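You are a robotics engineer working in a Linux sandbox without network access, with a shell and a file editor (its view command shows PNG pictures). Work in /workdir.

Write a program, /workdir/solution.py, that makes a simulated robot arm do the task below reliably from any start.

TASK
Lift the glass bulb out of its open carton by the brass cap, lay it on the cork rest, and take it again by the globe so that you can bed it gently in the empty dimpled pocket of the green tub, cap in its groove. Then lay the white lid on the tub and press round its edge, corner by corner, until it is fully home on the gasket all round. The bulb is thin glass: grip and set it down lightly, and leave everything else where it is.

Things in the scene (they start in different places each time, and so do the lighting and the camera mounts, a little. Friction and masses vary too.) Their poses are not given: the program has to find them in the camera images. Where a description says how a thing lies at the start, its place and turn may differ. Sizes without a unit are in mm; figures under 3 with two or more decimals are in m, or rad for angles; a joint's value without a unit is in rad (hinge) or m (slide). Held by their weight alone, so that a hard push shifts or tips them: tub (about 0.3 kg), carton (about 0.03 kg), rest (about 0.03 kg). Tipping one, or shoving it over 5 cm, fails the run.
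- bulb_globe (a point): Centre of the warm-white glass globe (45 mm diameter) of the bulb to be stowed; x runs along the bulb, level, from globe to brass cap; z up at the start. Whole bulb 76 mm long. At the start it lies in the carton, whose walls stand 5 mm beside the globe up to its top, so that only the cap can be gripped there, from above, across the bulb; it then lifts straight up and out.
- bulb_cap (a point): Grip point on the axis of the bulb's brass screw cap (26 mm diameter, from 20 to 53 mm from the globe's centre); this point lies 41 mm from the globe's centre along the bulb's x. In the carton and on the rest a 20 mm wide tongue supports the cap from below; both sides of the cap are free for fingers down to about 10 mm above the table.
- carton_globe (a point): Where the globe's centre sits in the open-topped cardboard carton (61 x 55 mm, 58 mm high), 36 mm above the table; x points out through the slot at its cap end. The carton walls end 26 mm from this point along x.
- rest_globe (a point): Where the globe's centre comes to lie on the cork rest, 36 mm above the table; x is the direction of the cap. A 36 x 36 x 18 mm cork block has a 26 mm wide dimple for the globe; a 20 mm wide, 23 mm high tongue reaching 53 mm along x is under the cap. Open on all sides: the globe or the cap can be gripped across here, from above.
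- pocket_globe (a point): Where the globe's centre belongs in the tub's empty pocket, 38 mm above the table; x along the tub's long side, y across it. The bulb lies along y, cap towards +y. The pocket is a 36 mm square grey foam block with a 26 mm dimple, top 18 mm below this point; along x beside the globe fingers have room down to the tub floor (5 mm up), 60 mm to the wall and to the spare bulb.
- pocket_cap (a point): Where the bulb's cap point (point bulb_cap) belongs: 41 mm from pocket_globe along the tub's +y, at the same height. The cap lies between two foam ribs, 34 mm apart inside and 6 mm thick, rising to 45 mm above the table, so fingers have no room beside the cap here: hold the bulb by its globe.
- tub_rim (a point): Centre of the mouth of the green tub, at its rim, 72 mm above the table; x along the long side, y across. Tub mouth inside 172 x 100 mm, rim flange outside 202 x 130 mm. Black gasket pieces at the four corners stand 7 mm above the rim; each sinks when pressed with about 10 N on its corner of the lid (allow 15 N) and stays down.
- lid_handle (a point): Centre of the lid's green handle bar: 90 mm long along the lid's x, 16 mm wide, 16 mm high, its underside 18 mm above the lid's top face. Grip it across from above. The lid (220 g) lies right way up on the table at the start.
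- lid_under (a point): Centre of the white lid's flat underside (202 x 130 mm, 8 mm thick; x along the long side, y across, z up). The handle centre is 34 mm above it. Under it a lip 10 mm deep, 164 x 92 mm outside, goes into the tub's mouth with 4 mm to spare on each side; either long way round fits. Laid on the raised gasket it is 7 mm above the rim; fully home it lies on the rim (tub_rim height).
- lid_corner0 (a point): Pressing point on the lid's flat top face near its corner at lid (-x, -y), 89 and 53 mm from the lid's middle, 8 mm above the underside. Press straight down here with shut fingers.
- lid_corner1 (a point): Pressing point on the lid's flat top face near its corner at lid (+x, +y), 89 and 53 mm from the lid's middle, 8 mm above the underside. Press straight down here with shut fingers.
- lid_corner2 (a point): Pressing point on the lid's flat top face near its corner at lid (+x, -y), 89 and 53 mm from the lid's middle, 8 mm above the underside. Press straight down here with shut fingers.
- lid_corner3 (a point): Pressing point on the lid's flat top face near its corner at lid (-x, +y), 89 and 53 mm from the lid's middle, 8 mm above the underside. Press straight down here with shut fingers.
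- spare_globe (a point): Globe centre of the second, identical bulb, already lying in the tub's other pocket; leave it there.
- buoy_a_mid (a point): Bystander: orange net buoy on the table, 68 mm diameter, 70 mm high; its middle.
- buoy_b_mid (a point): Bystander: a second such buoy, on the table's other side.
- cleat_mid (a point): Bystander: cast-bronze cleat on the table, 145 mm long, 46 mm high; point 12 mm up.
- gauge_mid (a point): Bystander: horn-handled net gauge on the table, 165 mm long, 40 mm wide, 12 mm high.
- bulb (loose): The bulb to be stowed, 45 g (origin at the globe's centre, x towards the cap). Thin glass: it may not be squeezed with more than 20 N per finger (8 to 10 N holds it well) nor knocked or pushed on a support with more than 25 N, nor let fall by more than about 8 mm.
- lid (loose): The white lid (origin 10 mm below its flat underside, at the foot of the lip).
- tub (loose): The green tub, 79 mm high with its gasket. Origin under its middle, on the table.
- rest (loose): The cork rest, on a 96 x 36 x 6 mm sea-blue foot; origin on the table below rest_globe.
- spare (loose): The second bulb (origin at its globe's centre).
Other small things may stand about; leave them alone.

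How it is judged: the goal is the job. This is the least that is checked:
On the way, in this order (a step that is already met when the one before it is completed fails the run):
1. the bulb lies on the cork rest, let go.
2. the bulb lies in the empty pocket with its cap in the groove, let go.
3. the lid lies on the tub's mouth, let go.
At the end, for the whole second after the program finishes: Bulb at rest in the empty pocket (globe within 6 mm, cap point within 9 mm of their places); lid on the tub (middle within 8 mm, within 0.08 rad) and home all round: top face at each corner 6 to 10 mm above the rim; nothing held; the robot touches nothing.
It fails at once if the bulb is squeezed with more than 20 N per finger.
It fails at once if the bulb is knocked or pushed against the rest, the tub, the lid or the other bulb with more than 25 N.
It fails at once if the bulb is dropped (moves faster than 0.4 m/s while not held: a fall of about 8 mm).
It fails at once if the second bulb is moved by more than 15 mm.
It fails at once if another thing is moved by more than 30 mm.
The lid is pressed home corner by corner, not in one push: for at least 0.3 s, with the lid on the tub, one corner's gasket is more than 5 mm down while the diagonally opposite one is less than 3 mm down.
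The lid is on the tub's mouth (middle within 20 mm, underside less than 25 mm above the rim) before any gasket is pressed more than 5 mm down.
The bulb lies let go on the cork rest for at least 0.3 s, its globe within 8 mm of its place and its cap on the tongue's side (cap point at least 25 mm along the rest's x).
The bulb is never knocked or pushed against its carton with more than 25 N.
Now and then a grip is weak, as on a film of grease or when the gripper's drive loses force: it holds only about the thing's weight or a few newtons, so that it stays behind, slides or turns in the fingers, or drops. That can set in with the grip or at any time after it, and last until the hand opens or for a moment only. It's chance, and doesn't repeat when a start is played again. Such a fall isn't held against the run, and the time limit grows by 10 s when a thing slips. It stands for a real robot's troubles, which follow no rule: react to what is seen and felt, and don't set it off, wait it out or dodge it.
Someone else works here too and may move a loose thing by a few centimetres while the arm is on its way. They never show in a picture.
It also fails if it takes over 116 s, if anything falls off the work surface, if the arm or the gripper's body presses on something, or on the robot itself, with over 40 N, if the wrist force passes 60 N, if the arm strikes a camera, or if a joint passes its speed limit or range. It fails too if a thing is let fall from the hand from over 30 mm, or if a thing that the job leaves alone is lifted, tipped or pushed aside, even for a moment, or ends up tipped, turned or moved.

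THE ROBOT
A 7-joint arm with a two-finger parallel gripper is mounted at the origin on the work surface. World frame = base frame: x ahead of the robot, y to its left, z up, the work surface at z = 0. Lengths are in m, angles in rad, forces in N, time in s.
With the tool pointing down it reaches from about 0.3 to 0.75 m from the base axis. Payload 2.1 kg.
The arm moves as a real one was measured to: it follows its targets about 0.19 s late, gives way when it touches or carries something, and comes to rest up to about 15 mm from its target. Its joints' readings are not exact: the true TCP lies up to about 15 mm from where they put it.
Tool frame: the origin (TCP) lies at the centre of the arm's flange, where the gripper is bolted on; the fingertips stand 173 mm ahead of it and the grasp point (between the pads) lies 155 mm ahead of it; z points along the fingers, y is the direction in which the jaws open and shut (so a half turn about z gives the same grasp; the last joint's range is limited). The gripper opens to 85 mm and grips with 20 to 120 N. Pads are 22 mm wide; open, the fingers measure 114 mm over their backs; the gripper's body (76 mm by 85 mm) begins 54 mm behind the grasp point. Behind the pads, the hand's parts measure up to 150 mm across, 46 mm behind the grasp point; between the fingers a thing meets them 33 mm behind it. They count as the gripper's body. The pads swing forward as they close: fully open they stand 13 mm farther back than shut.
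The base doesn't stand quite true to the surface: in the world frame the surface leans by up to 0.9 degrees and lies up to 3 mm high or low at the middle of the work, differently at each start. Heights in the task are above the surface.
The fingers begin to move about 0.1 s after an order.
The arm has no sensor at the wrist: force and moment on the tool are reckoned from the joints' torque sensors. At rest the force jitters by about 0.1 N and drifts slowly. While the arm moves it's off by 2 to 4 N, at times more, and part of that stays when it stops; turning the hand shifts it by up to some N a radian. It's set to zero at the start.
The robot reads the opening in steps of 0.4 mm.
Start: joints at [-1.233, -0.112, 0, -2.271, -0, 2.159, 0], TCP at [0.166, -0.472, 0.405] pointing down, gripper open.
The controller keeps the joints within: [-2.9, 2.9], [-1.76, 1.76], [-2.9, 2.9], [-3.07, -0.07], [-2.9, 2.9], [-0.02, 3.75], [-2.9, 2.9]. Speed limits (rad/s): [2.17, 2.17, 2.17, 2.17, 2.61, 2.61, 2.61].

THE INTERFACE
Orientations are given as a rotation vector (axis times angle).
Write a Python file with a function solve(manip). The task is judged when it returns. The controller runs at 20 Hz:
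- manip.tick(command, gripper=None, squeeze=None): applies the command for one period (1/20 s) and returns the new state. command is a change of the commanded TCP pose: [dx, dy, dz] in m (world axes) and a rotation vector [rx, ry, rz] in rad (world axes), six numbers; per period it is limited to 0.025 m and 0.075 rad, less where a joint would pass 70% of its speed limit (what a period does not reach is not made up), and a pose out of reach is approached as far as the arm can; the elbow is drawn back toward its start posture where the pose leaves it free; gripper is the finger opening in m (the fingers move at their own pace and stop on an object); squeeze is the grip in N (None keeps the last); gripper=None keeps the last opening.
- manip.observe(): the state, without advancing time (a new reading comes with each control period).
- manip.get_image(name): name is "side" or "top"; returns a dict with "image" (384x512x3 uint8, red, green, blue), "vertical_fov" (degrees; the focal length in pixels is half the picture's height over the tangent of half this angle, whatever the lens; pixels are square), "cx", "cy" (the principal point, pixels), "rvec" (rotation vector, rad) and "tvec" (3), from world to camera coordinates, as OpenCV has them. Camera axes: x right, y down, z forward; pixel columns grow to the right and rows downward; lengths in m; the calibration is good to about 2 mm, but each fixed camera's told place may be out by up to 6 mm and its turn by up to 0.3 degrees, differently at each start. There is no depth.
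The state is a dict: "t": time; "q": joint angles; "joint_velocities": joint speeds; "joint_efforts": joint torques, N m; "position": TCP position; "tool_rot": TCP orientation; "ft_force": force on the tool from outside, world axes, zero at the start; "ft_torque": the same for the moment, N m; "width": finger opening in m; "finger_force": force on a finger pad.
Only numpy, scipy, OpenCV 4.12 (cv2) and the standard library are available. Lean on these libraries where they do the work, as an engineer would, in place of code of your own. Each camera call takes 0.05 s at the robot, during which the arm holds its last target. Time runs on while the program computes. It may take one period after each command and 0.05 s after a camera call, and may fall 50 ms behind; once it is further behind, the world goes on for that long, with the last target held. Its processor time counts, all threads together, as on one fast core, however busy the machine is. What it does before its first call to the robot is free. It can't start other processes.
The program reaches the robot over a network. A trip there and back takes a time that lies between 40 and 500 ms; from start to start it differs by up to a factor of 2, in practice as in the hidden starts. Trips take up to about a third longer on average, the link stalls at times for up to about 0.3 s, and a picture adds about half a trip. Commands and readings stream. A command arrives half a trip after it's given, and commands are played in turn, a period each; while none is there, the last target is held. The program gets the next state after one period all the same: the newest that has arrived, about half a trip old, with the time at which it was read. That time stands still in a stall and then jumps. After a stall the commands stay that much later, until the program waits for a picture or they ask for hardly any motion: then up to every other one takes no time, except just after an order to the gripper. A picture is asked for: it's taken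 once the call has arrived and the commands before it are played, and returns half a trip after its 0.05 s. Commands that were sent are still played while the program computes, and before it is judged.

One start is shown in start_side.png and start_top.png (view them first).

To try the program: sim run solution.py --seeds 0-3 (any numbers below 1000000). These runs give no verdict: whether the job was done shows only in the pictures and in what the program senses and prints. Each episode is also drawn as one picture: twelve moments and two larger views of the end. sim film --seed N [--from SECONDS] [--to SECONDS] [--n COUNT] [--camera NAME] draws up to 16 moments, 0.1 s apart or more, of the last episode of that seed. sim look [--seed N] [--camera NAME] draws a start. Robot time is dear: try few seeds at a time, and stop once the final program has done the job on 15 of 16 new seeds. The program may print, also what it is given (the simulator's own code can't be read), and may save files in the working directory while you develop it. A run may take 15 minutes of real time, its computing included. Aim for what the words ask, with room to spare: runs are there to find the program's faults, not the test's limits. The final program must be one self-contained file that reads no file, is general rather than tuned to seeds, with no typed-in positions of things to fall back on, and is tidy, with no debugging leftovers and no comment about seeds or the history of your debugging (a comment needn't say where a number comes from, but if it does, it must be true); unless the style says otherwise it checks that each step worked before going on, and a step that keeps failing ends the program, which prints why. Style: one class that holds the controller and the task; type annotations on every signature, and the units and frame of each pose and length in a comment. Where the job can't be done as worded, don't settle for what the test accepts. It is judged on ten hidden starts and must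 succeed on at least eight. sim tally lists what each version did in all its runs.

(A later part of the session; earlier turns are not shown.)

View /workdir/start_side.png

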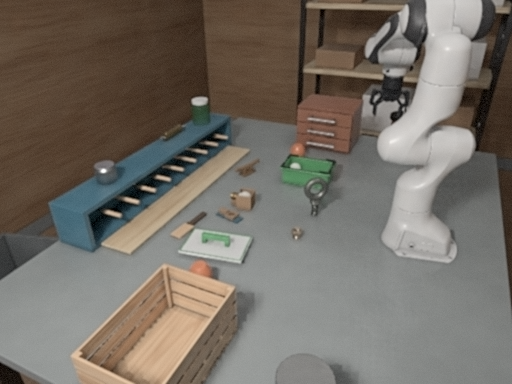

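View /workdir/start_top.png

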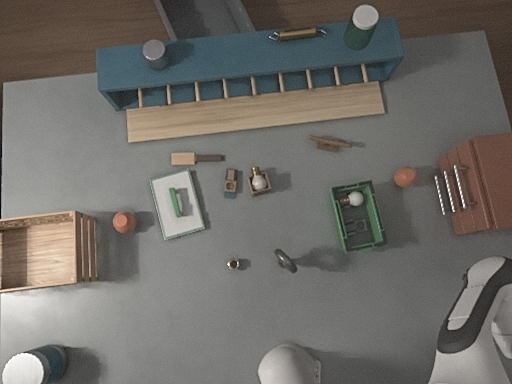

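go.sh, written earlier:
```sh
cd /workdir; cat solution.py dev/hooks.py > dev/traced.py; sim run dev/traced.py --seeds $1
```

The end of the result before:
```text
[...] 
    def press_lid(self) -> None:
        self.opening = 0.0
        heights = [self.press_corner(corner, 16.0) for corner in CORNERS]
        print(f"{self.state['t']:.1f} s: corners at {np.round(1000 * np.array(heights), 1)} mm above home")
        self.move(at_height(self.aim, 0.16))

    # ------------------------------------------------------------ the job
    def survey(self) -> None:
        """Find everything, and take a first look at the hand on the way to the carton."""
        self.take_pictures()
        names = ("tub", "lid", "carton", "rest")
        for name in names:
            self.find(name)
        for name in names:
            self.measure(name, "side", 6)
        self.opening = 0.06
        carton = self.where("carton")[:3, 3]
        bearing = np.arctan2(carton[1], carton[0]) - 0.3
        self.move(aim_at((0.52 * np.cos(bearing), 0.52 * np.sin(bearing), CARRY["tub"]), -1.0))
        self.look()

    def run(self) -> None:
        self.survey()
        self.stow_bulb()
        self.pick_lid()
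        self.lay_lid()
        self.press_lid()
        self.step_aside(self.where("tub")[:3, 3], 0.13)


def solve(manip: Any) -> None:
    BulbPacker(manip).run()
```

```bash
cd /workdir && sed -n 298,346p solution.py; echo -------; sed -n 815,868p solution.py
```

```bash
cd /workdir/dev && for f in hooks.py go.sh show.py pic.py util.py c1.py c2.py c3.py v4.py t1.py mock.py; do echo "=== $f"; cat $f; done; ls logs cal data | head -80
```

```text
              + box(-11, 11, knuckle[0] - 7.5, knuckle[0] + 2, knuckle[1] - 1, knuckle[1] + 44.5, "pad"))
    return finger if side > 0 else placed(finger, pose(turn=(0, 0, np.pi)))


def hand_faces(opening: float) -> list[Face]:
    """The gripper at an opening in m, in the tool frame."""
    return (finger_faces(opening, 1) + finger_faces(opening, -1) + box(-11.5, 11.5, -34, 34, 45, 87, "link")
            + lathe([(-1.9, 0.01), (-1.8, 35.6), (52, 35.6), (54, 30)], 20, "drum")
            + lathe([(-14, 31), (-1.8, 38)], 20, "flange"))


MODELS = dict(carton=model(carton_faces()), rest=model(rest_faces()), tub=model(tub_faces()),
              lid=model(lid_faces()), bulb=model(bulb_faces()))
# Edge of the dark disc on top of the wrist (m, in the tool frame with the last joint at zero).
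WRIST_DISC = apply(pose((0, 0, -0.180), (0, -0.246, 0)), circle(1, 48) * (0.0342, 0.033, 0))


# ================================================================ drawing and comparing
# A view has: name; frame (pose of the table frame in the camera's); focal and centre (px); image;
# tone (the bare table's colour at each pixel); plate (a picture of the scene without the arm).
def project(view: Record, points: Any) -> Array:
    """Pixels of points given in the table frame (m)."""
    seen = apply(view.frame, points)
    return view.focal * seen[..., :2] / seen[..., 2:] + view.centre


def window(view: Record, points: Array, margin: int) -> Box:
    """The part of the picture round some points (m, table frame)."""
    pixels, size = project(view, points), np.array(view.image.shape[1::-1])
    low = np.clip(np.floor(pixels.min(0)) - margin, 0, size - 8).astype(int)
    high = np.clip(np.ceil(pixels.max(0)) + margin + 1, low + 8, size).astype(int)
    return (*low.tolist(), *(high - low).tolist())


def crop(image: Array, area: Box) -> Array:
    return image[area[1]:area[1] + area[3], area[0]:area[0] + area[2]].astype(np.float32)


def blur(image: Array, sigma: float) -> Array:
    return cv2.GaussianBlur(image, (0, 0), sigma).reshape(image.shape)


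def draw(view: Record, shape: Record, where: Array, area: Box, values: Array) -> Array:
    """Picture of a shape at a pose (table frame), each face filled with its row of values."""
    left, top, width, height = area
    eye = np.linalg.inv(view.frame @ where)[:3, 3]
    pixels = (project(view, apply(where, shape.points)) - (left, top) + 0.5) * OVERSAMPLE - 0.5
    corners = np.rint(16 * pixels).astype(np.int32)
    faces = np.zeros((height * OVERSAMPLE, width * OVERSAMPLE), np.uint16)
-------

        goal = self.table() @ aim_pose(aim + self.trim)
        posture = self.posture
        for pull in (ELBOW_PULL * (self.start_posture - posture), np.zeros(7)):
            frames = link_frames(posture + self.estimate[JOINTS])
            moves = jacobian(frames)
            posture = posture + pull + np.linalg.pinv(moves) @ (twist(frames[-1], goal) - moves @ pull)
        speeds = (posture - self.posture) / PERIOD
        speeding_up = (speeds - self.speeds) / PERIOD
        self.posture, self.speeds = posture, speeds
        self.slide = np.clip(self.slide + speeds * PERIOD / 0.001, -1, 1)
        press = np.array([0, 0, -self.push])
        torque = (FRICTION * self.slide + TORQUE_BIAS + moves.T @ np.r_[press, np.cross(FINGERTIP * goal[:3, 2], press)]
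                  + 0.8 * (JOINT_DAMPER + moves.T @ TOOL_DAMPER @ moves) @ speeds
                  + 0.8 * (JOINT_INERTIA + moves.T @ TOOL_MASS @ moves) @ speeding_up)
        lead = np.linalg.solve(JOINT_SPRING + moves.T @ TOOL_SPRING @ moves, torque)

        # The robot drops what exceeds its limits, so stay inside them and send the rest next time.
        command = twist(self.commanded, link_frames(posture + lead)[-1])
        command /= max(1, np.linalg.norm(command[:3]) / 0.024, np.linalg.norm(command[3:]) / 0.072,
                       np.max(np.abs(np.linalg.pinv(moves) @ command) / JOINT_STEP))
        self.commanded = pose(self.commanded[:3, 3] + command[:3],
                              (Rotation.from_rotvec(command[3:]) * Rotation.from_matrix(self.commanded[:3, :3])).as_rotvec())
        self.state = self.manip.tick(command, self.opening, self.squeeze)
        self.slack = self.slack + 1 if self.state["finger_force"] < 0.05 or self.state["width"] < 0.008 else 0
        if self.held and self.slack > 3:
            raise RuntimeError(f"the {self.held} slipped out of the fingers")

    def wait(self, duration: float, trimmed: Sequence[float] = (1, 1, 1, 1, 1, 1)) -> None:
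        for _ in range(round(duration / PERIOD)):
            self.tick(self.aim, trimmed)

    def move(self, goal: Array, speed: float = 0.33) -> None:
        """Move to an aim at up to a speed (m/s). Long moves swing round the base, well out from it."""
        start = self.aim
        ends = np.array([[np.hypot(*aim[:2]), np.arctan2(aim[1], aim[0]), *aim[2:]] for aim in (start, goal)])
        change = ends[1] - ends[0]
        bulge = max(0.0, 0.53 - ends[:, 0].mean()) if abs(change[1]) > 0.6 else 0.0  # m
        length = np.linalg.norm([change[0], change[1] * (ends[:, 0].max() + bulge), change[2]])
        cruise = max(length / speed, np.linalg.norm(change[3:]) / 1.15, abs(change[5] - change[1]) / 1.35)  # s
        ramp = np.clip(np.sqrt(cruise * 0.4), 0.15, 0.45)  # s
        count = round((max(cruise, ramp) + ramp) / PERIOD)
        times = (np.arange(count) + 0.5) * PERIOD
        pace = np.sin(np.pi / 2 * np.minimum(np.minimum(times, times[::-1]) / ramp, 1)) ** 2
        for share in np.cumsum(pace) / pace.sum():
            radius, bearing, *others = ends[0] + share * change
            radius += bulge * np.sin(np.pi * share)
            self.tick(np.r_[radius * np.cos(bearing), radius * np.sin(bearing), others])

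    def settle(self) -> None:
        """Wait until the pinch point is within a millimetre or so of its aim."""
        for count in range(30):
            error = np.abs(self.aim - self.reached())
            if count >= self.delay and np.all(error < (0.0011, 0.0011, 0.002, 0.02, 0.02, 0.012)):
```

```text
=== hooks.py

import pickle as _pk, time as _tm, traceback as _tb, sys as _sys
_L=dict(ticks=[],pics=[],ev=[])
class _M:
    def __init__(s,m): s.m=m; s.b=None
    def observe(s): return s.m.observe()
    def get_image(s,n):
        r=s.m.get_image(n); _L['pics'].append(dict(name=n,shot=r,s=s.m.observe(),i=len(_L['ticks']))); return r
    def tick(s,c,g=None,q=None):
        r=s.m.tick(c,g,q); b=s.b
        f=_sys._getframe(2); names=[]
        while f and len(names)<3: names.append(f.f_code.co_name); f=f.f_back
        _L['ticks'].append(dict(s=r,c=c,g=g,aim=b.aim.copy(),trim=b.trim.copy(),est=b.estimate.copy(),push=b.push,fn='<'.join(names),held=b.held)); return r
def _wrap(name,fmt):
    old=getattr(BulbPacker,name)
    def new(self,*a,**k):
        snap=dict(est=self.estimate.copy(),cov=self.covariance.copy(),anchors=dict(self.anchors),held=self.held,npics=len(_L['pics']),state=self.state,plates={c:p.plate.copy() for c,p in self.pictures.items()} if name=='sight_held_bulb' or name=='sight' and self.held==a[0] else None)
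        r=old(self,*a,**k); _L['ev'].append((self.state['t'],name,fmt(self,a,r),snap)); return r
    setattr(BulbPacker,name,new)
_wrap('sight',lambda b,a,r:(a[0],a[1],r and '%.2f %.2f mv%.1f'%(r.score,r.explained,r.moved),r and r.pose))
_wrap('sight_held_bulb',lambda b,a,r:('bulb','side','%.2f %.2f'%(r.score,r.explained)+' %s'%(np.linalg.solve(b.where('bulb'),r.pose)[:3][[0,2,2],[3,3,0]]*1e3).round(0),r.pose))
_wrap('learn',lambda b,a,r:(r,))
def solve(manip):
    m=_M(manip); b=BulbPacker(m); m.b=b
    try: b.run()
    except Exception: print(_tb.format_exc()[-700:])
    finally:
        _L['end']=dict(est=b.estimate,anchors=b.anchors,cov=b.covariance,delay=b.delay)
        n='%d'%(abs(_L['pics'][0]['shot']['rvec'][0])*1e5%1e4); print('log',n)
        _pk.dump(_L,open('/workdir/dev/logs/%s.pkl'%n,'wb'))
=== go.sh
cd /workdir; cat solution.py dev/hooks.py > dev/traced.py; sim run dev/traced.py --seeds $1
=== show.py
import sys;sys.path.insert(0,'/workdir')
import solution as S, numpy as np, pickle, cv2
from util import plot,save,grid
np.set_printoptions(precision=1,suppress=True,linewidth=220)
L=pickle.load(open('/workdir/dev/logs/%s.pkl'%sys.argv[1],'rb'));T=L['ticks']
b=S.BulbPacker.__new__(S.BulbPacker)
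def reached(k): b.estimate=k['est'];return S.pose_aim(b.tool(k['s']['q']))
if len(sys.argv)>3:
    for i,k in enumerate(T):
        if float(sys.argv[2])<=k['s']['t']<=float(sys.argv[3]) and i%(int(sys.argv[4]) if len(sys.argv)>4 else 1)==0: print('%.2f'%k['s']['t'],k['fn'][:22].ljust(22),k['aim'][:3]*1e3,(reached(k)-k['aim'])*1e3,k['s']['ft_force'],'w%.1f f%.1f p%.0f'%(k['s']['width']*1e3,k['s']['finger_force'],k['push']))
else:
    ev=[(t,n+' '+' '.join(map(str,v[:3]))) for t,n,v,_ in L['ev'] if n!='learn' or not v[0]]
    for i,k in enumerate(T):
        if i+1==len(T) or T[i+1]['fn']!=k['fn']: ev.append((k['s']['t']-.001,'   '+k['fn']+' %s e%s w%.1f f%.1f'%(k['aim'][:3]*1e3,(reached(k)-k['aim'])[[0,1,2,5]]*1e3,k['s']['width']*1e3,k['s']['finger_force'])))
    for t,s in sorted(ev,key=lambda e:e[0]): print('%.1f'%t,s)
    print(L['end']['delay'],L['end']['est'][:22]*1e3)
=== pic.py
import sys;sys.path.insert(0,'/workdir')
import solution as S, numpy as np, pickle, cv2
from util import save,grid
def load(n): return pickle.load(open('/workdir/dev/logs/%s.pkl'%n,'rb'))
def rebuild(L,snap,late=False):
    class F:
        def observe(s): return s.st
        def get_image(s,n): p=s.p[n];s.st=p['s'];return p['shot']
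    f=F();f.st=L['pics'][0]['s'];f.p={p['name']:p for p in L['pics'][:2]};b=S.BulbPacker(f);b.take_pictures()
    f.p={p['name']:p for p in L['pics'][:snap['npics']]};b.take_pictures()
    b.estimate=snap['est'].copy();b.covariance=snap['cov'].copy();b.anchors=dict(snap['anchors']);b.held=snap['held'];b.state=snap['state']
    for c,p in (snap['plates'] or {}).items(): b.pictures[c].plate=p
    return b
def tile(b,name,cam,fit=None,R=32,Z=7):
    v=b.view(cam);W=b.where(name,v.q);c=S.project(v,S.apply(W,S.MODELS[name].points).mean(0)).round()
    if name in('lid','tub'): R,Z=56,4
    t=cv2.resize(cv2.getRectSubPix(v.image,(2*R,2*R),tuple(c)),None,fx=Z,fy=Z,interpolation=cv2.INTER_CUBIC);t=(255*(t/255)**.7).astype(np.uint8)
    z=S.Record(frame=v.frame,focal=v.focal*Z,centre=(v.centre-c+R)*Z-.5)
    for sh,T,col in [(S.MODELS[name],W,(255,0,0)),(S.model(S.hand_faces(b.state['width'])),b.tool(v.q),(255,255,0))][:1+(cam=='side')]+([(S.MODELS[name],fit,(0,255,255))] if fit is not None else []):
        m=(S.draw(z,sh,T,(0,0,2*R*Z,2*R*Z),sh.colours[:,3:])[...,0]>.5).astype(np.uint8);cv2.drawContours(t,cv2.findContours(m,cv2.RETR_LIST,cv2.CHAIN_APPROX_NONE)[0],-1,col,1)
    return t
if __name__=='__main__':
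    tiles=[]
    for n in sys.argv[1].split(','):
      L=load(n)
      for t,k,v,snap in L['ev']:
        if k[:5]=='sight' and t>1.5 and v[0] in sys.argv[2] and (v[2] or v[1]=='side') and (len(sys.argv)<4 or float(sys.argv[3])<=t<=float(sys.argv[4])):
            im=tile(rebuild(L,snap),v[0],v[1],v[3] if v[2] else None);cv2.putText(im,'%s %.1f %s %s'%(n,t,v[0],v[2]),(3,15),0,.55,(255,255,255),2);tiles.append(im)
    save('/tmp/a.png',grid(tiles[:12],4))
=== util.py
import pickle,glob,cv2,numpy as np
def starts(): return [pickle.load(open(f,'rb')) for f in sorted(glob.glob('/workdir/dev/data/start_*.pkl'))]
def K(c):
    f=192/np.tan(np.radians(c['vertical_fov'])/2); return np.array([[f,0,c['cx']],[0,f,c['cy']],[0,0,1]])
def proj(c,P):
    return cv2.projectPoints(np.asarray(P,float).reshape(-1,3),c['rvec'],c['tvec'],K(c),None)[0].reshape(-1,2)
def rect(c,z,x0=.2,x1=.8,y0=-.5,y1=.5,res=.001):
    xs=np.arange(x1,x0,-res);ys=np.arange(y1,y0,-res)
    X,Y=np.meshgrid(xs,ys,indexing='ij')
    R=cv2.Rodrigues(c['rvec'])[0]
    p=(np.stack([X,Y,np.full_like(X,z)],-1)@R.T+c['tvec'])@K(c).T
    uv=(p[...,:2]/p[...,2:]).astype(np.float32)
    return cv2.remap(c['image'],uv[...,0],uv[...,1],cv2.INTER_CUBIC)
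def save(n,im): cv2.imwrite(n,im[...,::-1])
def grid(ims,n):
    ims=list(ims)
    while len(ims)%n: ims.append(np.zeros_like(ims[0]))
    return np.vstack([np.hstack(ims[i:i+n]) for i in range(0,len(ims),n)])
def plot(series,fn,W=1900,H=170,names=None):
    rows=[];cols=[(0,0,0),(220,0,0),(0,130,0),(0,0,220),(200,120,0)]
    for k,ss in enumerate(series):
        im=np.full((H,W,3),255,np.uint8);lo=min(np.min(s) for s in ss);hi=max(np.max(s) for s in ss)+1e-12
        y=lambda v:(H-8-(np.asarray(v)-lo)/(hi-lo)*(H-16))
        if lo<0<hi: cv2.line(im,(0,int(y(0))),(W,int(y(0))),(190,190,190))
        for s,c in zip(ss,cols):
            cv2.polylines(im,[np.c_[np.linspace(0,W-1,len(s)),y(s)].astype(np.int32)],False,c,1,cv2.LINE_AA)
        cv2.putText(im,'%s [%.4g,%.4g]'%(names[k] if names else k,lo,hi),(3,14),0,.5,(0,0,0));im[-1]=0
        rows.append(im)
    save(fn,np.vstack(rows))
=== c1.py
import sys;sys.path.insert(0,'/workdir')
import solution as S, numpy as np, pickle, glob, cv2
from util import save,grid
np.set_printoptions(precision=2,suppress=True,linewidth=220)
class F:
    def observe(s): return s.st
    def get_image(s,n): s.st=s.p[n][1];return s.p[n][0]
def episodes():
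    for f in sorted(glob.glob('cal/*.pkl')):
        L=pickle.load(open(f,'rb'));P=L['pics'];held=lambda p:L['ticks'][p['i']-1]['held'] if p['i'] else None
        t=[]
        for (name,p,q,force),i in zip(L.get('touch',[]),range(9)): t.append((name,p,q,force))
        yield f,[dict(top=(a['shot'],a['s']),side=(b['shot'],b['s']),held=held(a)) for a,b in zip(P[::2],P[1::2])],t
    for f in sorted(glob.glob('probe2_*.pkl')):
        yield f,[dict(top=(i['top'],i['s1']),side=(i['side'],i['s']),held=None) for i in pickle.load(open(f,'rb'))[1]],[]
KEY=np.array([(0,0,.03),(0,0,.14)])
def hand_fit(b,cam):
    v=b.view(cam);tool=b.tool(v.q);ac=v.frame[:3,:3]@tool[:3,:3]
    axes=np.array([[*ac[0],0,0,0],[*ac[1],0,0,0],[0,0,0,*ac[2]]]);sh=S.model(S.hand_faces(b.state['width']))
    free=np.ones(v.image.shape[:2],bool)
    if cam=='top':
        hf=S.hand_faces;S.hand_faces=lambda w:S.box(0,1,0,1,0,1,'link');free=~b.arm_pixels(v,v.q);S.hand_faces=hf
        if (S.silhouette(v,sh,tool)&free).sum()<350: return None
    return S.locate(v,sh,[tool],axes,5,free,True),v,tool,sh,free
if __name__=='__main__':
  runs=[];tiles=[]
  for f,looks,touch in episodes():
    m=F();m.p=looks[0];m.st=looks[0]['top'][1];b=S.BulbPacker(m);b.wait=lambda *a:None;b.take_pictures();names=("tub","lid","carton","rest")
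    R=S.Record(f=f,obj=[],disc=[],hand=[],touch=touch);lf=b.learn_fit
    def rec(cam,fit,where): R.obj.append((cur,cam,fit));return lf(cam,fit,where)
    b.learn_fit=rec
    for cur in names: b.find(cur)
    for cur in names: b.measure(cur,'side',6)
    b.learn_fit=lf
    for k,lk in enumerate(looks[1:]):
        m.p=lk;b.take_pictures();top=b.view('top');w=np.r_[top.q[:6],0];e=S.apply(b.tool(w),S.WRIST_DISC);s=S.find_disc(top,e,14)
        if s is not None: R.disc.append((w,S.project(top,e).mean(0)+s))
        lean=np.arccos(-b.tool(top.q)[2,2]);ly=b.tool(top.q)[1,2]
        if not lk['held']:
          for cam in('top','side'):
            if (cam=='side' and ly<-.2) or (cam=='top' and ly>-.2): continue
            r=hand_fit(b,cam)
            if r and r[0].explained>.7:
                fit,v,tool,sh,free=r;fit.ly=ly;fit.k=k;R.hand.append((cam,v.q,fit,b.state['width'],v,free))
                if cam=='top':
                    c=S.project(v,S.apply(tool,(0,0,.11))).round();Z=6;Rr=30
                    t=cv2.resize(cv2.getRectSubPix(v.image,(2*Rr,2*Rr),tuple(c)),None,fx=Z,fy=Z,interpolation=cv2.INTER_CUBIC);t=(255*(t/255)**.6).astype(np.uint8)
                    z=S.Record(frame=v.frame,focal=v.focal*Z,centre=(v.centre-c+Rr)*Z-.5)
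                    mm=(S.draw(z,sh,fit.pose,(0,0,2*Rr*Z,2*Rr*Z),sh.colours[:,3:])[...,0]>.5).astype(np.uint8);cv2.drawContours(t,cv2.findContours(mm,1,1)[0],-1,(0,255,255),1)
                    mm=cv2.resize(cv2.getRectSubPix(free.astype(np.uint8),(2*Rr,2*Rr),tuple(c)),None,fx=Z,fy=Z,interpolation=0);cv2.drawContours(t,cv2.findContours(mm,1,1)[0],-1,(255,0,0),1);tiles.append(t)
        if abs(ly)<.2 and not lk['held']:
            b.measure_arm()
            for c,p in b.pictures.items():
                v=b.view(c);cl=cv2.dilate(np.uint8(b.arm_pixels(v,v.q)),np.ones((15,15),np.uint8))==0;p.plate=p.plate.copy();p.plate[cl]=p.image[cl]
    R.anchors=b.anchors;R.x=b.estimate;R.pictures=b.pictures;runs.append(R);print(f,len(R.obj),len(R.disc),[h[0][0] for h in R.hand])
  pickle.dump(runs,open('meas2.pkl','wb'));save('/tmp/a.png',grid(tiles[:15],5))
=== c2.py
import sys;sys.path.insert(0,'/workdir')
import solution as S, numpy as np, pickle
from scipy.optimize import least_squares
np.set_printoptions(precision=2,suppress=True,linewidth=250)
runs=pickle.load(open('meas2.pkl','rb'))
SD=S.PRIOR.copy();SD[:7]=.007
for n in('carton','rest','tub','lid'): SD[S.SLOTS[n]]=S.ON_TABLE
idx=np.flatnonzero(SD)
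MS=[4.97,.647,3.23,3.59,1.23,1.67,.735,1.05];CM=[(0,0,-.05),(-.003,-.0287,.0035),(.0275,.0393,-.0665),(-.053,.1044,.0275),(-.012,.041,-.0384),(.06,-.0141,-.0105),(.0105,-.004,-.045),(0,0,.055)]
_c={}
def grav(q):
    k=q.tobytes()
    if k not in _c:
        F=S.link_frames(q);P=[S.apply(F[min(i,6)],c) for i,c in enumerate(CM)]
        _c[k]=np.array([sum(F[j][:3,2]@np.cross(P[i]-F[j][:3,3],(0,0,-9.81*MS[i])) for i in range(j,8)) for j in range(7)])
    return _c[k]
mode=sys.argv[1]
def one(R,x,g):
    b=S.BulbPacker.__new__(S.BulbPacker);b.anchors=R.anchors;b.pictures=R.pictures;b.held=None;b.estimate=np.zeros(len(SD));b.estimate[idx]=x*SD[idx];V={c:b.view(c) for c in('top','side')}
    def tool(q):
        t=grav(q);d=0
        if 'c' in mode: d=d+1e-3*g[5:12]*t/np.array([1,30,5,20,2,2,1])
        if 'b' in mode: d=d+1e-3*g[12:19]*np.tanh(t/.15)
        if 'o' in mode: d=d+1e-3*g[12:19]
        return b.tool(q+d)
    def e(cam,fit,T,extra=0):
        r=fit.to_values@(S.project(V[cam],S.apply(T,fit.points)).ravel()-fit.pixels);return r,np.linalg.solve(np.linalg.cholesky(fit.noise+extra),r)
    o=[e(c,f,b.where(n)) for n,c,f in R.obj]
    h=[e(c,f,tool(q)@S.pose((0,0,1e-3*g[3+(c=='top')])),np.diag([.1,.1,4])*(1+30*(f.ly>.2))) for c,q,f,*_ in R.hand]
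    d=np.array([S.project(V['top'],S.apply(tool(q),S.WRIST_DISC+g[:3]*1e-3)).mean(0)-uv for q,uv in R.disc])
    t=np.array([(S.apply(tool(q),(0,0,.173))[2]-p[2])*1e3 for n,p,q,f in R.touch])
    return o,h,d,t
def r1(R,x,g):
    o,h,d,t=one(R,x,g);return np.concatenate([x,*[a[1] for a in o+h],d.ravel()/.15,t/.4])
G=19;g=np.zeros(G);X=np.zeros((len(runs),len(idx)))
for it in range(4):
    Hs=np.eye(G)/100;gs=-g/100;parts=[]
    for R,x in zip(runs,X):
        r=r1(R,x,g);J=np.array([(r1(R,x+d[G:],g+d[:G])-r)/.01 for d in .01*np.eye(G+len(x))]).T
        w=1/(1+(r/2.5)**2) if it else np.ones(len(r));w[:len(x)]=1
        H=J.T@(J*w[:,None]);b=-J.T@(w*r);K=H[:G,G:]@np.linalg.inv(H[G:,G:]);Hs+=H[:G,:G]-K@H[G:,:G];gs+=b[:G]-K@b[G:];parts.append((H,b))
    dg=np.linalg.solve(Hs,gs);g+=dg
    for x,(H,b) in zip(X,parts): x+=np.linalg.solve(H[G:,G:],b[G:]-H[G:,:G]@dg)
print('disc xyz, hand z side, top',g,'+-',np.sqrt(np.diag(np.linalg.inv(Hs))))
print('cost',sum((6.25*np.log1p((r1(R,x,g)/2.5)**2)).sum() for R,x in zip(runs,X)))
for R,x in zip(runs,X):
    o,h,d,t=one(R,x,g);R.x=np.zeros(len(SD));R.x[idx]=x*SD[idx];print(R.f[:10],(x*SD[idx])[:22]*1e3,'touch',t,'disc',d.std(0))
    if len(sys.argv)<3: continue
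    print('   obj',[(n[0]+c[0],*(a[0][:2]/2).round(1).tolist()) for (n,c,f),a in zip(R.obj,o)])
    print('   hand',[(H[0][0],*(a[0][:2]/2).round(1).tolist()) for H,a in zip(R.hand,h)])
pickle.dump(runs,open('meas3.pkl','wb'))
=== c3.py
import sys;sys.path.insert(0,'/workdir')
import solution as S, numpy as np, pickle, cv2
from util import save,grid
runs=pickle.load(open('meas3.pkl','rb'));tiles=[]
for R in runs:
    b=S.BulbPacker.__new__(S.BulbPacker);b.anchors=R.anchors;b.pictures=R.pictures;b.estimate=R.x
    for cam,q,fit,w,v,free in R.hand:
        v.frame=b.view(cam).frame;T=b.tool(q);eye=np.linalg.inv(v.frame@T)[:3,3];face=abs(eye[0])/np.hypot(*eye[:2])
        if cam=='side' and (face>.9 or face<.12):
            c=S.project(v,S.apply(T,(0,0,.09))).round();Z=8;W,H=50,76
            t=cv2.resize(cv2.getRectSubPix(v.image,(W,H),tuple(c)),None,fx=Z,fy=Z,interpolation=cv2.INTER_CUBIC);t=(255*(t/255)**.6).astype(np.uint8)
            z=S.Record(frame=v.frame,focal=v.focal*Z,centre=(v.centre-c+(W/2,H/2))*Z-.5);sh=S.model(S.hand_faces(w))
            mm=(S.draw(z,sh,T,(0,0,W*Z,H*Z),np.float32(sh.colours[:,:1]<1))[...,0]>.5).astype(np.uint8);cv2.drawContours(t,cv2.findContours(mm,1,1)[0],-1,(255,255,0),1);tiles.append((fit.ly<.2,face<.5,t))
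tiles.sort(key=lambda t:t[:2]);print(len(tiles));save('/tmp/a.png',grid([t[2] for t in tiles[:10]+tiles[-5:]],5))
=== v4.py
from util import *
from vis import *
from kin import frames,Rot
import vis,time,sys,json
cv2.setNumThreads(1)
np.set_printoptions(precision=2,suppress=True,linewidth=200)
S=starts();poses=pickle.load(open('poses.pkl','rb'))
k=sys.argv[1]
views=[]
if k in MAKE:
    for i in range(16):
        for c in('top','side'):
            if c=='side' and (i,k) in((5,'carton'),(12,'carton'),(3,'rest'),(5,'rest'),(13,'rest'),(0,'tub'),(7,'tub'),(2,'tub'),(3,'lid')): continue
            views.append([camera(c,S[i][c]),flat,poses[i,k,c],[.0015,.0015 if c=='top' else .003,.02 if k in('lid','tub') else .05],lambda p:MAKE[k](p)])
else:
    for f in sorted(glob.glob('probe2_*.pkl')):
        ims=pickle.load(open(f,'rb'))[1]
        for im in ims[1:9]+ims[10:]:
            cam=camera('side',im['side']);cam.back=ims[0]['side']['image'];T=frames(im['s']['q'])[-1];w=im['s']['width']
            d,v=shift_search(build(hand(P['hand'],w)),cam,T,COL,8)
            views.append([cam,across(cam,T),np.r_[d,0.],[.5,.5,.02],lambda p,w=w:hand(p,w)])
names=list(P[k]);v=np.array([P[k][n] for n in names],float);v0=v.copy()
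for rnd in range(7):
    Hs=np.eye(len(v))*.5;gs=-(v-v0)/1.5*.5;costs=[];dbg=[]
    for V in views:
        cam,pl,x,st,mk=V;cache={}
        def get(x):
            key=tuple(x[3:])
            if key not in cache: cache[key]=build(mk(dict(zip(names,x[3:]))))
            return cache[key],pl(x[:3])
        r=fit(get(np.r_[x,v])[0],cam,pl,x,st,6,dbg,back=getattr(cam,'back',None));V[2]=r.x;costs.append(r.cost)
        r=fit(None,cam,get,np.r_[r.x,v],np.r_[st,[1.5]*len(v)],1,back=getattr(cam,'back',None));H,g=r.H,r.g;Ki=H[3:,:3]@np.linalg.inv(H[:3,:3]+1e-3*np.eye(3))
        Hs+=H[3:,3:]-Ki@H[:3,3:];gs+=g[3:]-Ki@g[:3]
    v+=np.clip(1.4*np.linalg.solve(Hs,gs),-2,2)*1.5
    print(k,'%.4f'%np.mean(costs),'dict('+','.join('%s=%.1f'%a for a in zip(names,v))+')',flush=True)
if k=='hand':
    pad=lambda x:cv2.resize(cv2.copyMakeBorder(x,0,max(0,270-x.shape[0]),0,max(0,72-x.shape[1]),0)[:270,:72],None,fx=2.5,fy=2.5,interpolation=0)
    save('/tmp/a.png',grid([pad(d) for d in dbg[:22]],11))
=== t1.py
import sys;sys.path.insert(0,'/workdir')
from util import starts,save,grid,pickle,glob
import solution as S, numpy as np, cv2, time
np.set_printoptions(precision=1,suppress=True,linewidth=220)
class Fake:
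    def __init__(s,im): s.im=im
    def observe(s): return s.im['s']
    def get_image(s,n): return s.im[n]
old=S.BulbPacker.sight
def sight(self,name,camera,*a,**k):
    f=old(self,name,camera,*a,**k)
    print(f'{name[:4]}/{camera[0]}:',f and '%.2f %.2f %.1f'%(f.score,f.explained,f.moved),end=' ');return f
S.BulbPacker.sight=sight
ol=S.BulbPacker.learn
def learn(self,e,n):
    r=ol(self,e,n);print('ok |' if r else 'REJ |',end=' ');return r
S.BulbPacker.learn=learn
def boot(im):
    b=S.BulbPacker(Fake(im));b.take_pictures();names=("tub","lid","carton","rest")
    for n in names: b.find(n)
    for n in names: b.measure(n,'side',6)
    return b
if __name__=='__main__':
  for i,s in enumerate(starts()):
    t=time.process_time();print(i,end=' ');b=boot(s);print('%.2fs'%(time.process_time()-t))
  tiles=[]
  for f in sorted(glob.glob('probe2_*.pkl')):
    ims=pickle.load(open(f,'rb'))[1];b=boot(ims[0]);print();b.wait=lambda *a:None
    for n,im in enumerate(ims[1:]):
        if n in(4,8): continue
        b.manip.im=im;p0=S.pose_aim(b.tool(im['s']['q']));t=time.process_time();b.look();t=time.process_time()-t
        print(n,'%.2fs'%t,(S.pose_aim(b.tool(im['s']['q']))-p0)*1e3,end=' ')
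        print([b.in_place(k) for k in('rest','carton')])
        if len(tiles)<12 and n%2:
            for c in('top','side'):
                v=b.view(c);m=b.arm_pixels(v,v.q);t=v.image.copy();t[cv2.Canny(m.astype(np.uint8)*255,50,100)>0]=(255,0,0);tiles.append(t)
  save('/tmp/a.png',grid(tiles,4))
=== mock.py
import sys;sys.path.insert(0,'/workdir')
import solution as S, numpy as np
from util import plot
from scipy.spatial.transform import Rotation as Rot
class Mock:
    def __init__(s,d,k):
        s.q=np.array([-1.233,-0.112,0,-2.271,0,2.159,0]);s.q0=s.q.copy();s.qc=s.q.copy();s.v=np.zeros(7);s.T=S.link_frames(s.q)[-1];s.h=[s.st()]*d;s.F=np.array([.7,.9,.8,.77,.88,.8,.34])*k;s.mx=0
    def st(s): return dict(q=s.q.copy(),t=0,width=.085,ft_force=np.zeros(3))
    def observe(s): return s.h[0]
    def tick(s,c,g,sq):
        s.T=S.pose(s.T[:3,3]+c[:3],(Rot.from_rotvec(c[3:])*Rot.from_matrix(s.T[:3,:3])).as_rotvec());o=s.qc.copy()
        for pull in(S.ELBOW_PULL*1.05*(s.q0-s.qc),np.zeros(7)):
            f=S.link_frames(s.qc);J=S.jacobian(f);s.qc=s.qc+pull+np.linalg.pinv(J)@(S.twist(f[-1],s.T)-J@pull)
        s.mx=max(s.mx,(abs(s.qc-o)/S.JOINT_STEP*.62).max())
        J=S.jacobian(S.link_frames(s.q));K=S.JOINT_SPRING+J.T@S.TOOL_SPRING@J;D=S.JOINT_DAMPER+J.T@S.TOOL_DAMPER@J
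        M=np.diag([.8,.6,.15,.08,.03,.03,.02])+J[:3].T@J[:3]*2.9;D=D*.9;dt=.01
        for i in range(5):
            A=M/dt+D+K*dt;b=M@s.v/dt+K@(s.qc-s.q)-S.TORQUE_BIAS;v=s.v.copy()
            for _ in range(8):
                for j in range(7):
                    r=b[j]-A[j]@v+A[j,j]*v[j];v[j]=np.sign(r)*max(0,abs(r)-s.F[j])/A[j,j]
            s.v=v;s.q=s.q+v*dt
        s.h=s.h[1:]+[s.st()];return s.h[0]
out=[]
for d,k in((6,1),(8,1.15),(5,.85)):
    m=Mock(d,k);b=S.BulbPacker(m);b.delay=7;L=[];ot=b.tick
    def tick(a,*r):
        ot(a,*r);L.append(b.trail[max(0,len(b.trail)-1)]-S.pose_aim(b.tool(m.q)))
    b.tick=tick
    for p,y in(((.5,-.15,.135),-1),((.62,0,.095),.2),((.623,.002,.095),.2),((.623,.002,.036),.2),((.623,.002,.11),.2),((.5,.05,.11),0),((.5,.05,.05),0),((.46,.05,.05),0),((.46,.05,.135),0),((.48,-.27,.135),1.5),((.48,-.27,.05),1.5),((.48,-.27,.135),1.5),((.45,.3,.135),-1.2)):
        n=len(L);b.move(S.aim_at(p,y),.33 if abs(p[2]-b.aim[2])<.04 or n==0 else .16);n1=len(L);b.settle();print(n1-n,len(L)-n1,(L[-1]*1e3).round(1),end=' | ')
    print('\nmax',m.mx);out.append(np.clip(np.array(L),-.02,.02))
plot([[o[:,j] for j in js] for o in out for js in((0,1,2),(3,4,5))],'/tmp/a.png')
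cal:
1508.pkl
2484.pkl
6707.pkl
8550.pkl

data:
start_1799215062774258327.pkl
start_1799215067028736606.pkl
start_1799215133922257568.pkl
start_1799215136697071884.pkl
start_1799215138529220090.pkl
start_1799215138850666535.pkl
start_1799215143358885096.pkl
start_1799215156707465555.pkl
start_1799215160671535122.pkl
start_1799215165721285129.pkl
start_1799215166095236552.pkl
start_1799215170581235384.pkl
start_1799215175901296964.pkl
start_1799215180143550937.pkl
start_1799215184459636157.pkl
start_1799215188652900374.pkl

logs:
1508.pkl
2484.pkl
6707.pkl
8550.pkl
```

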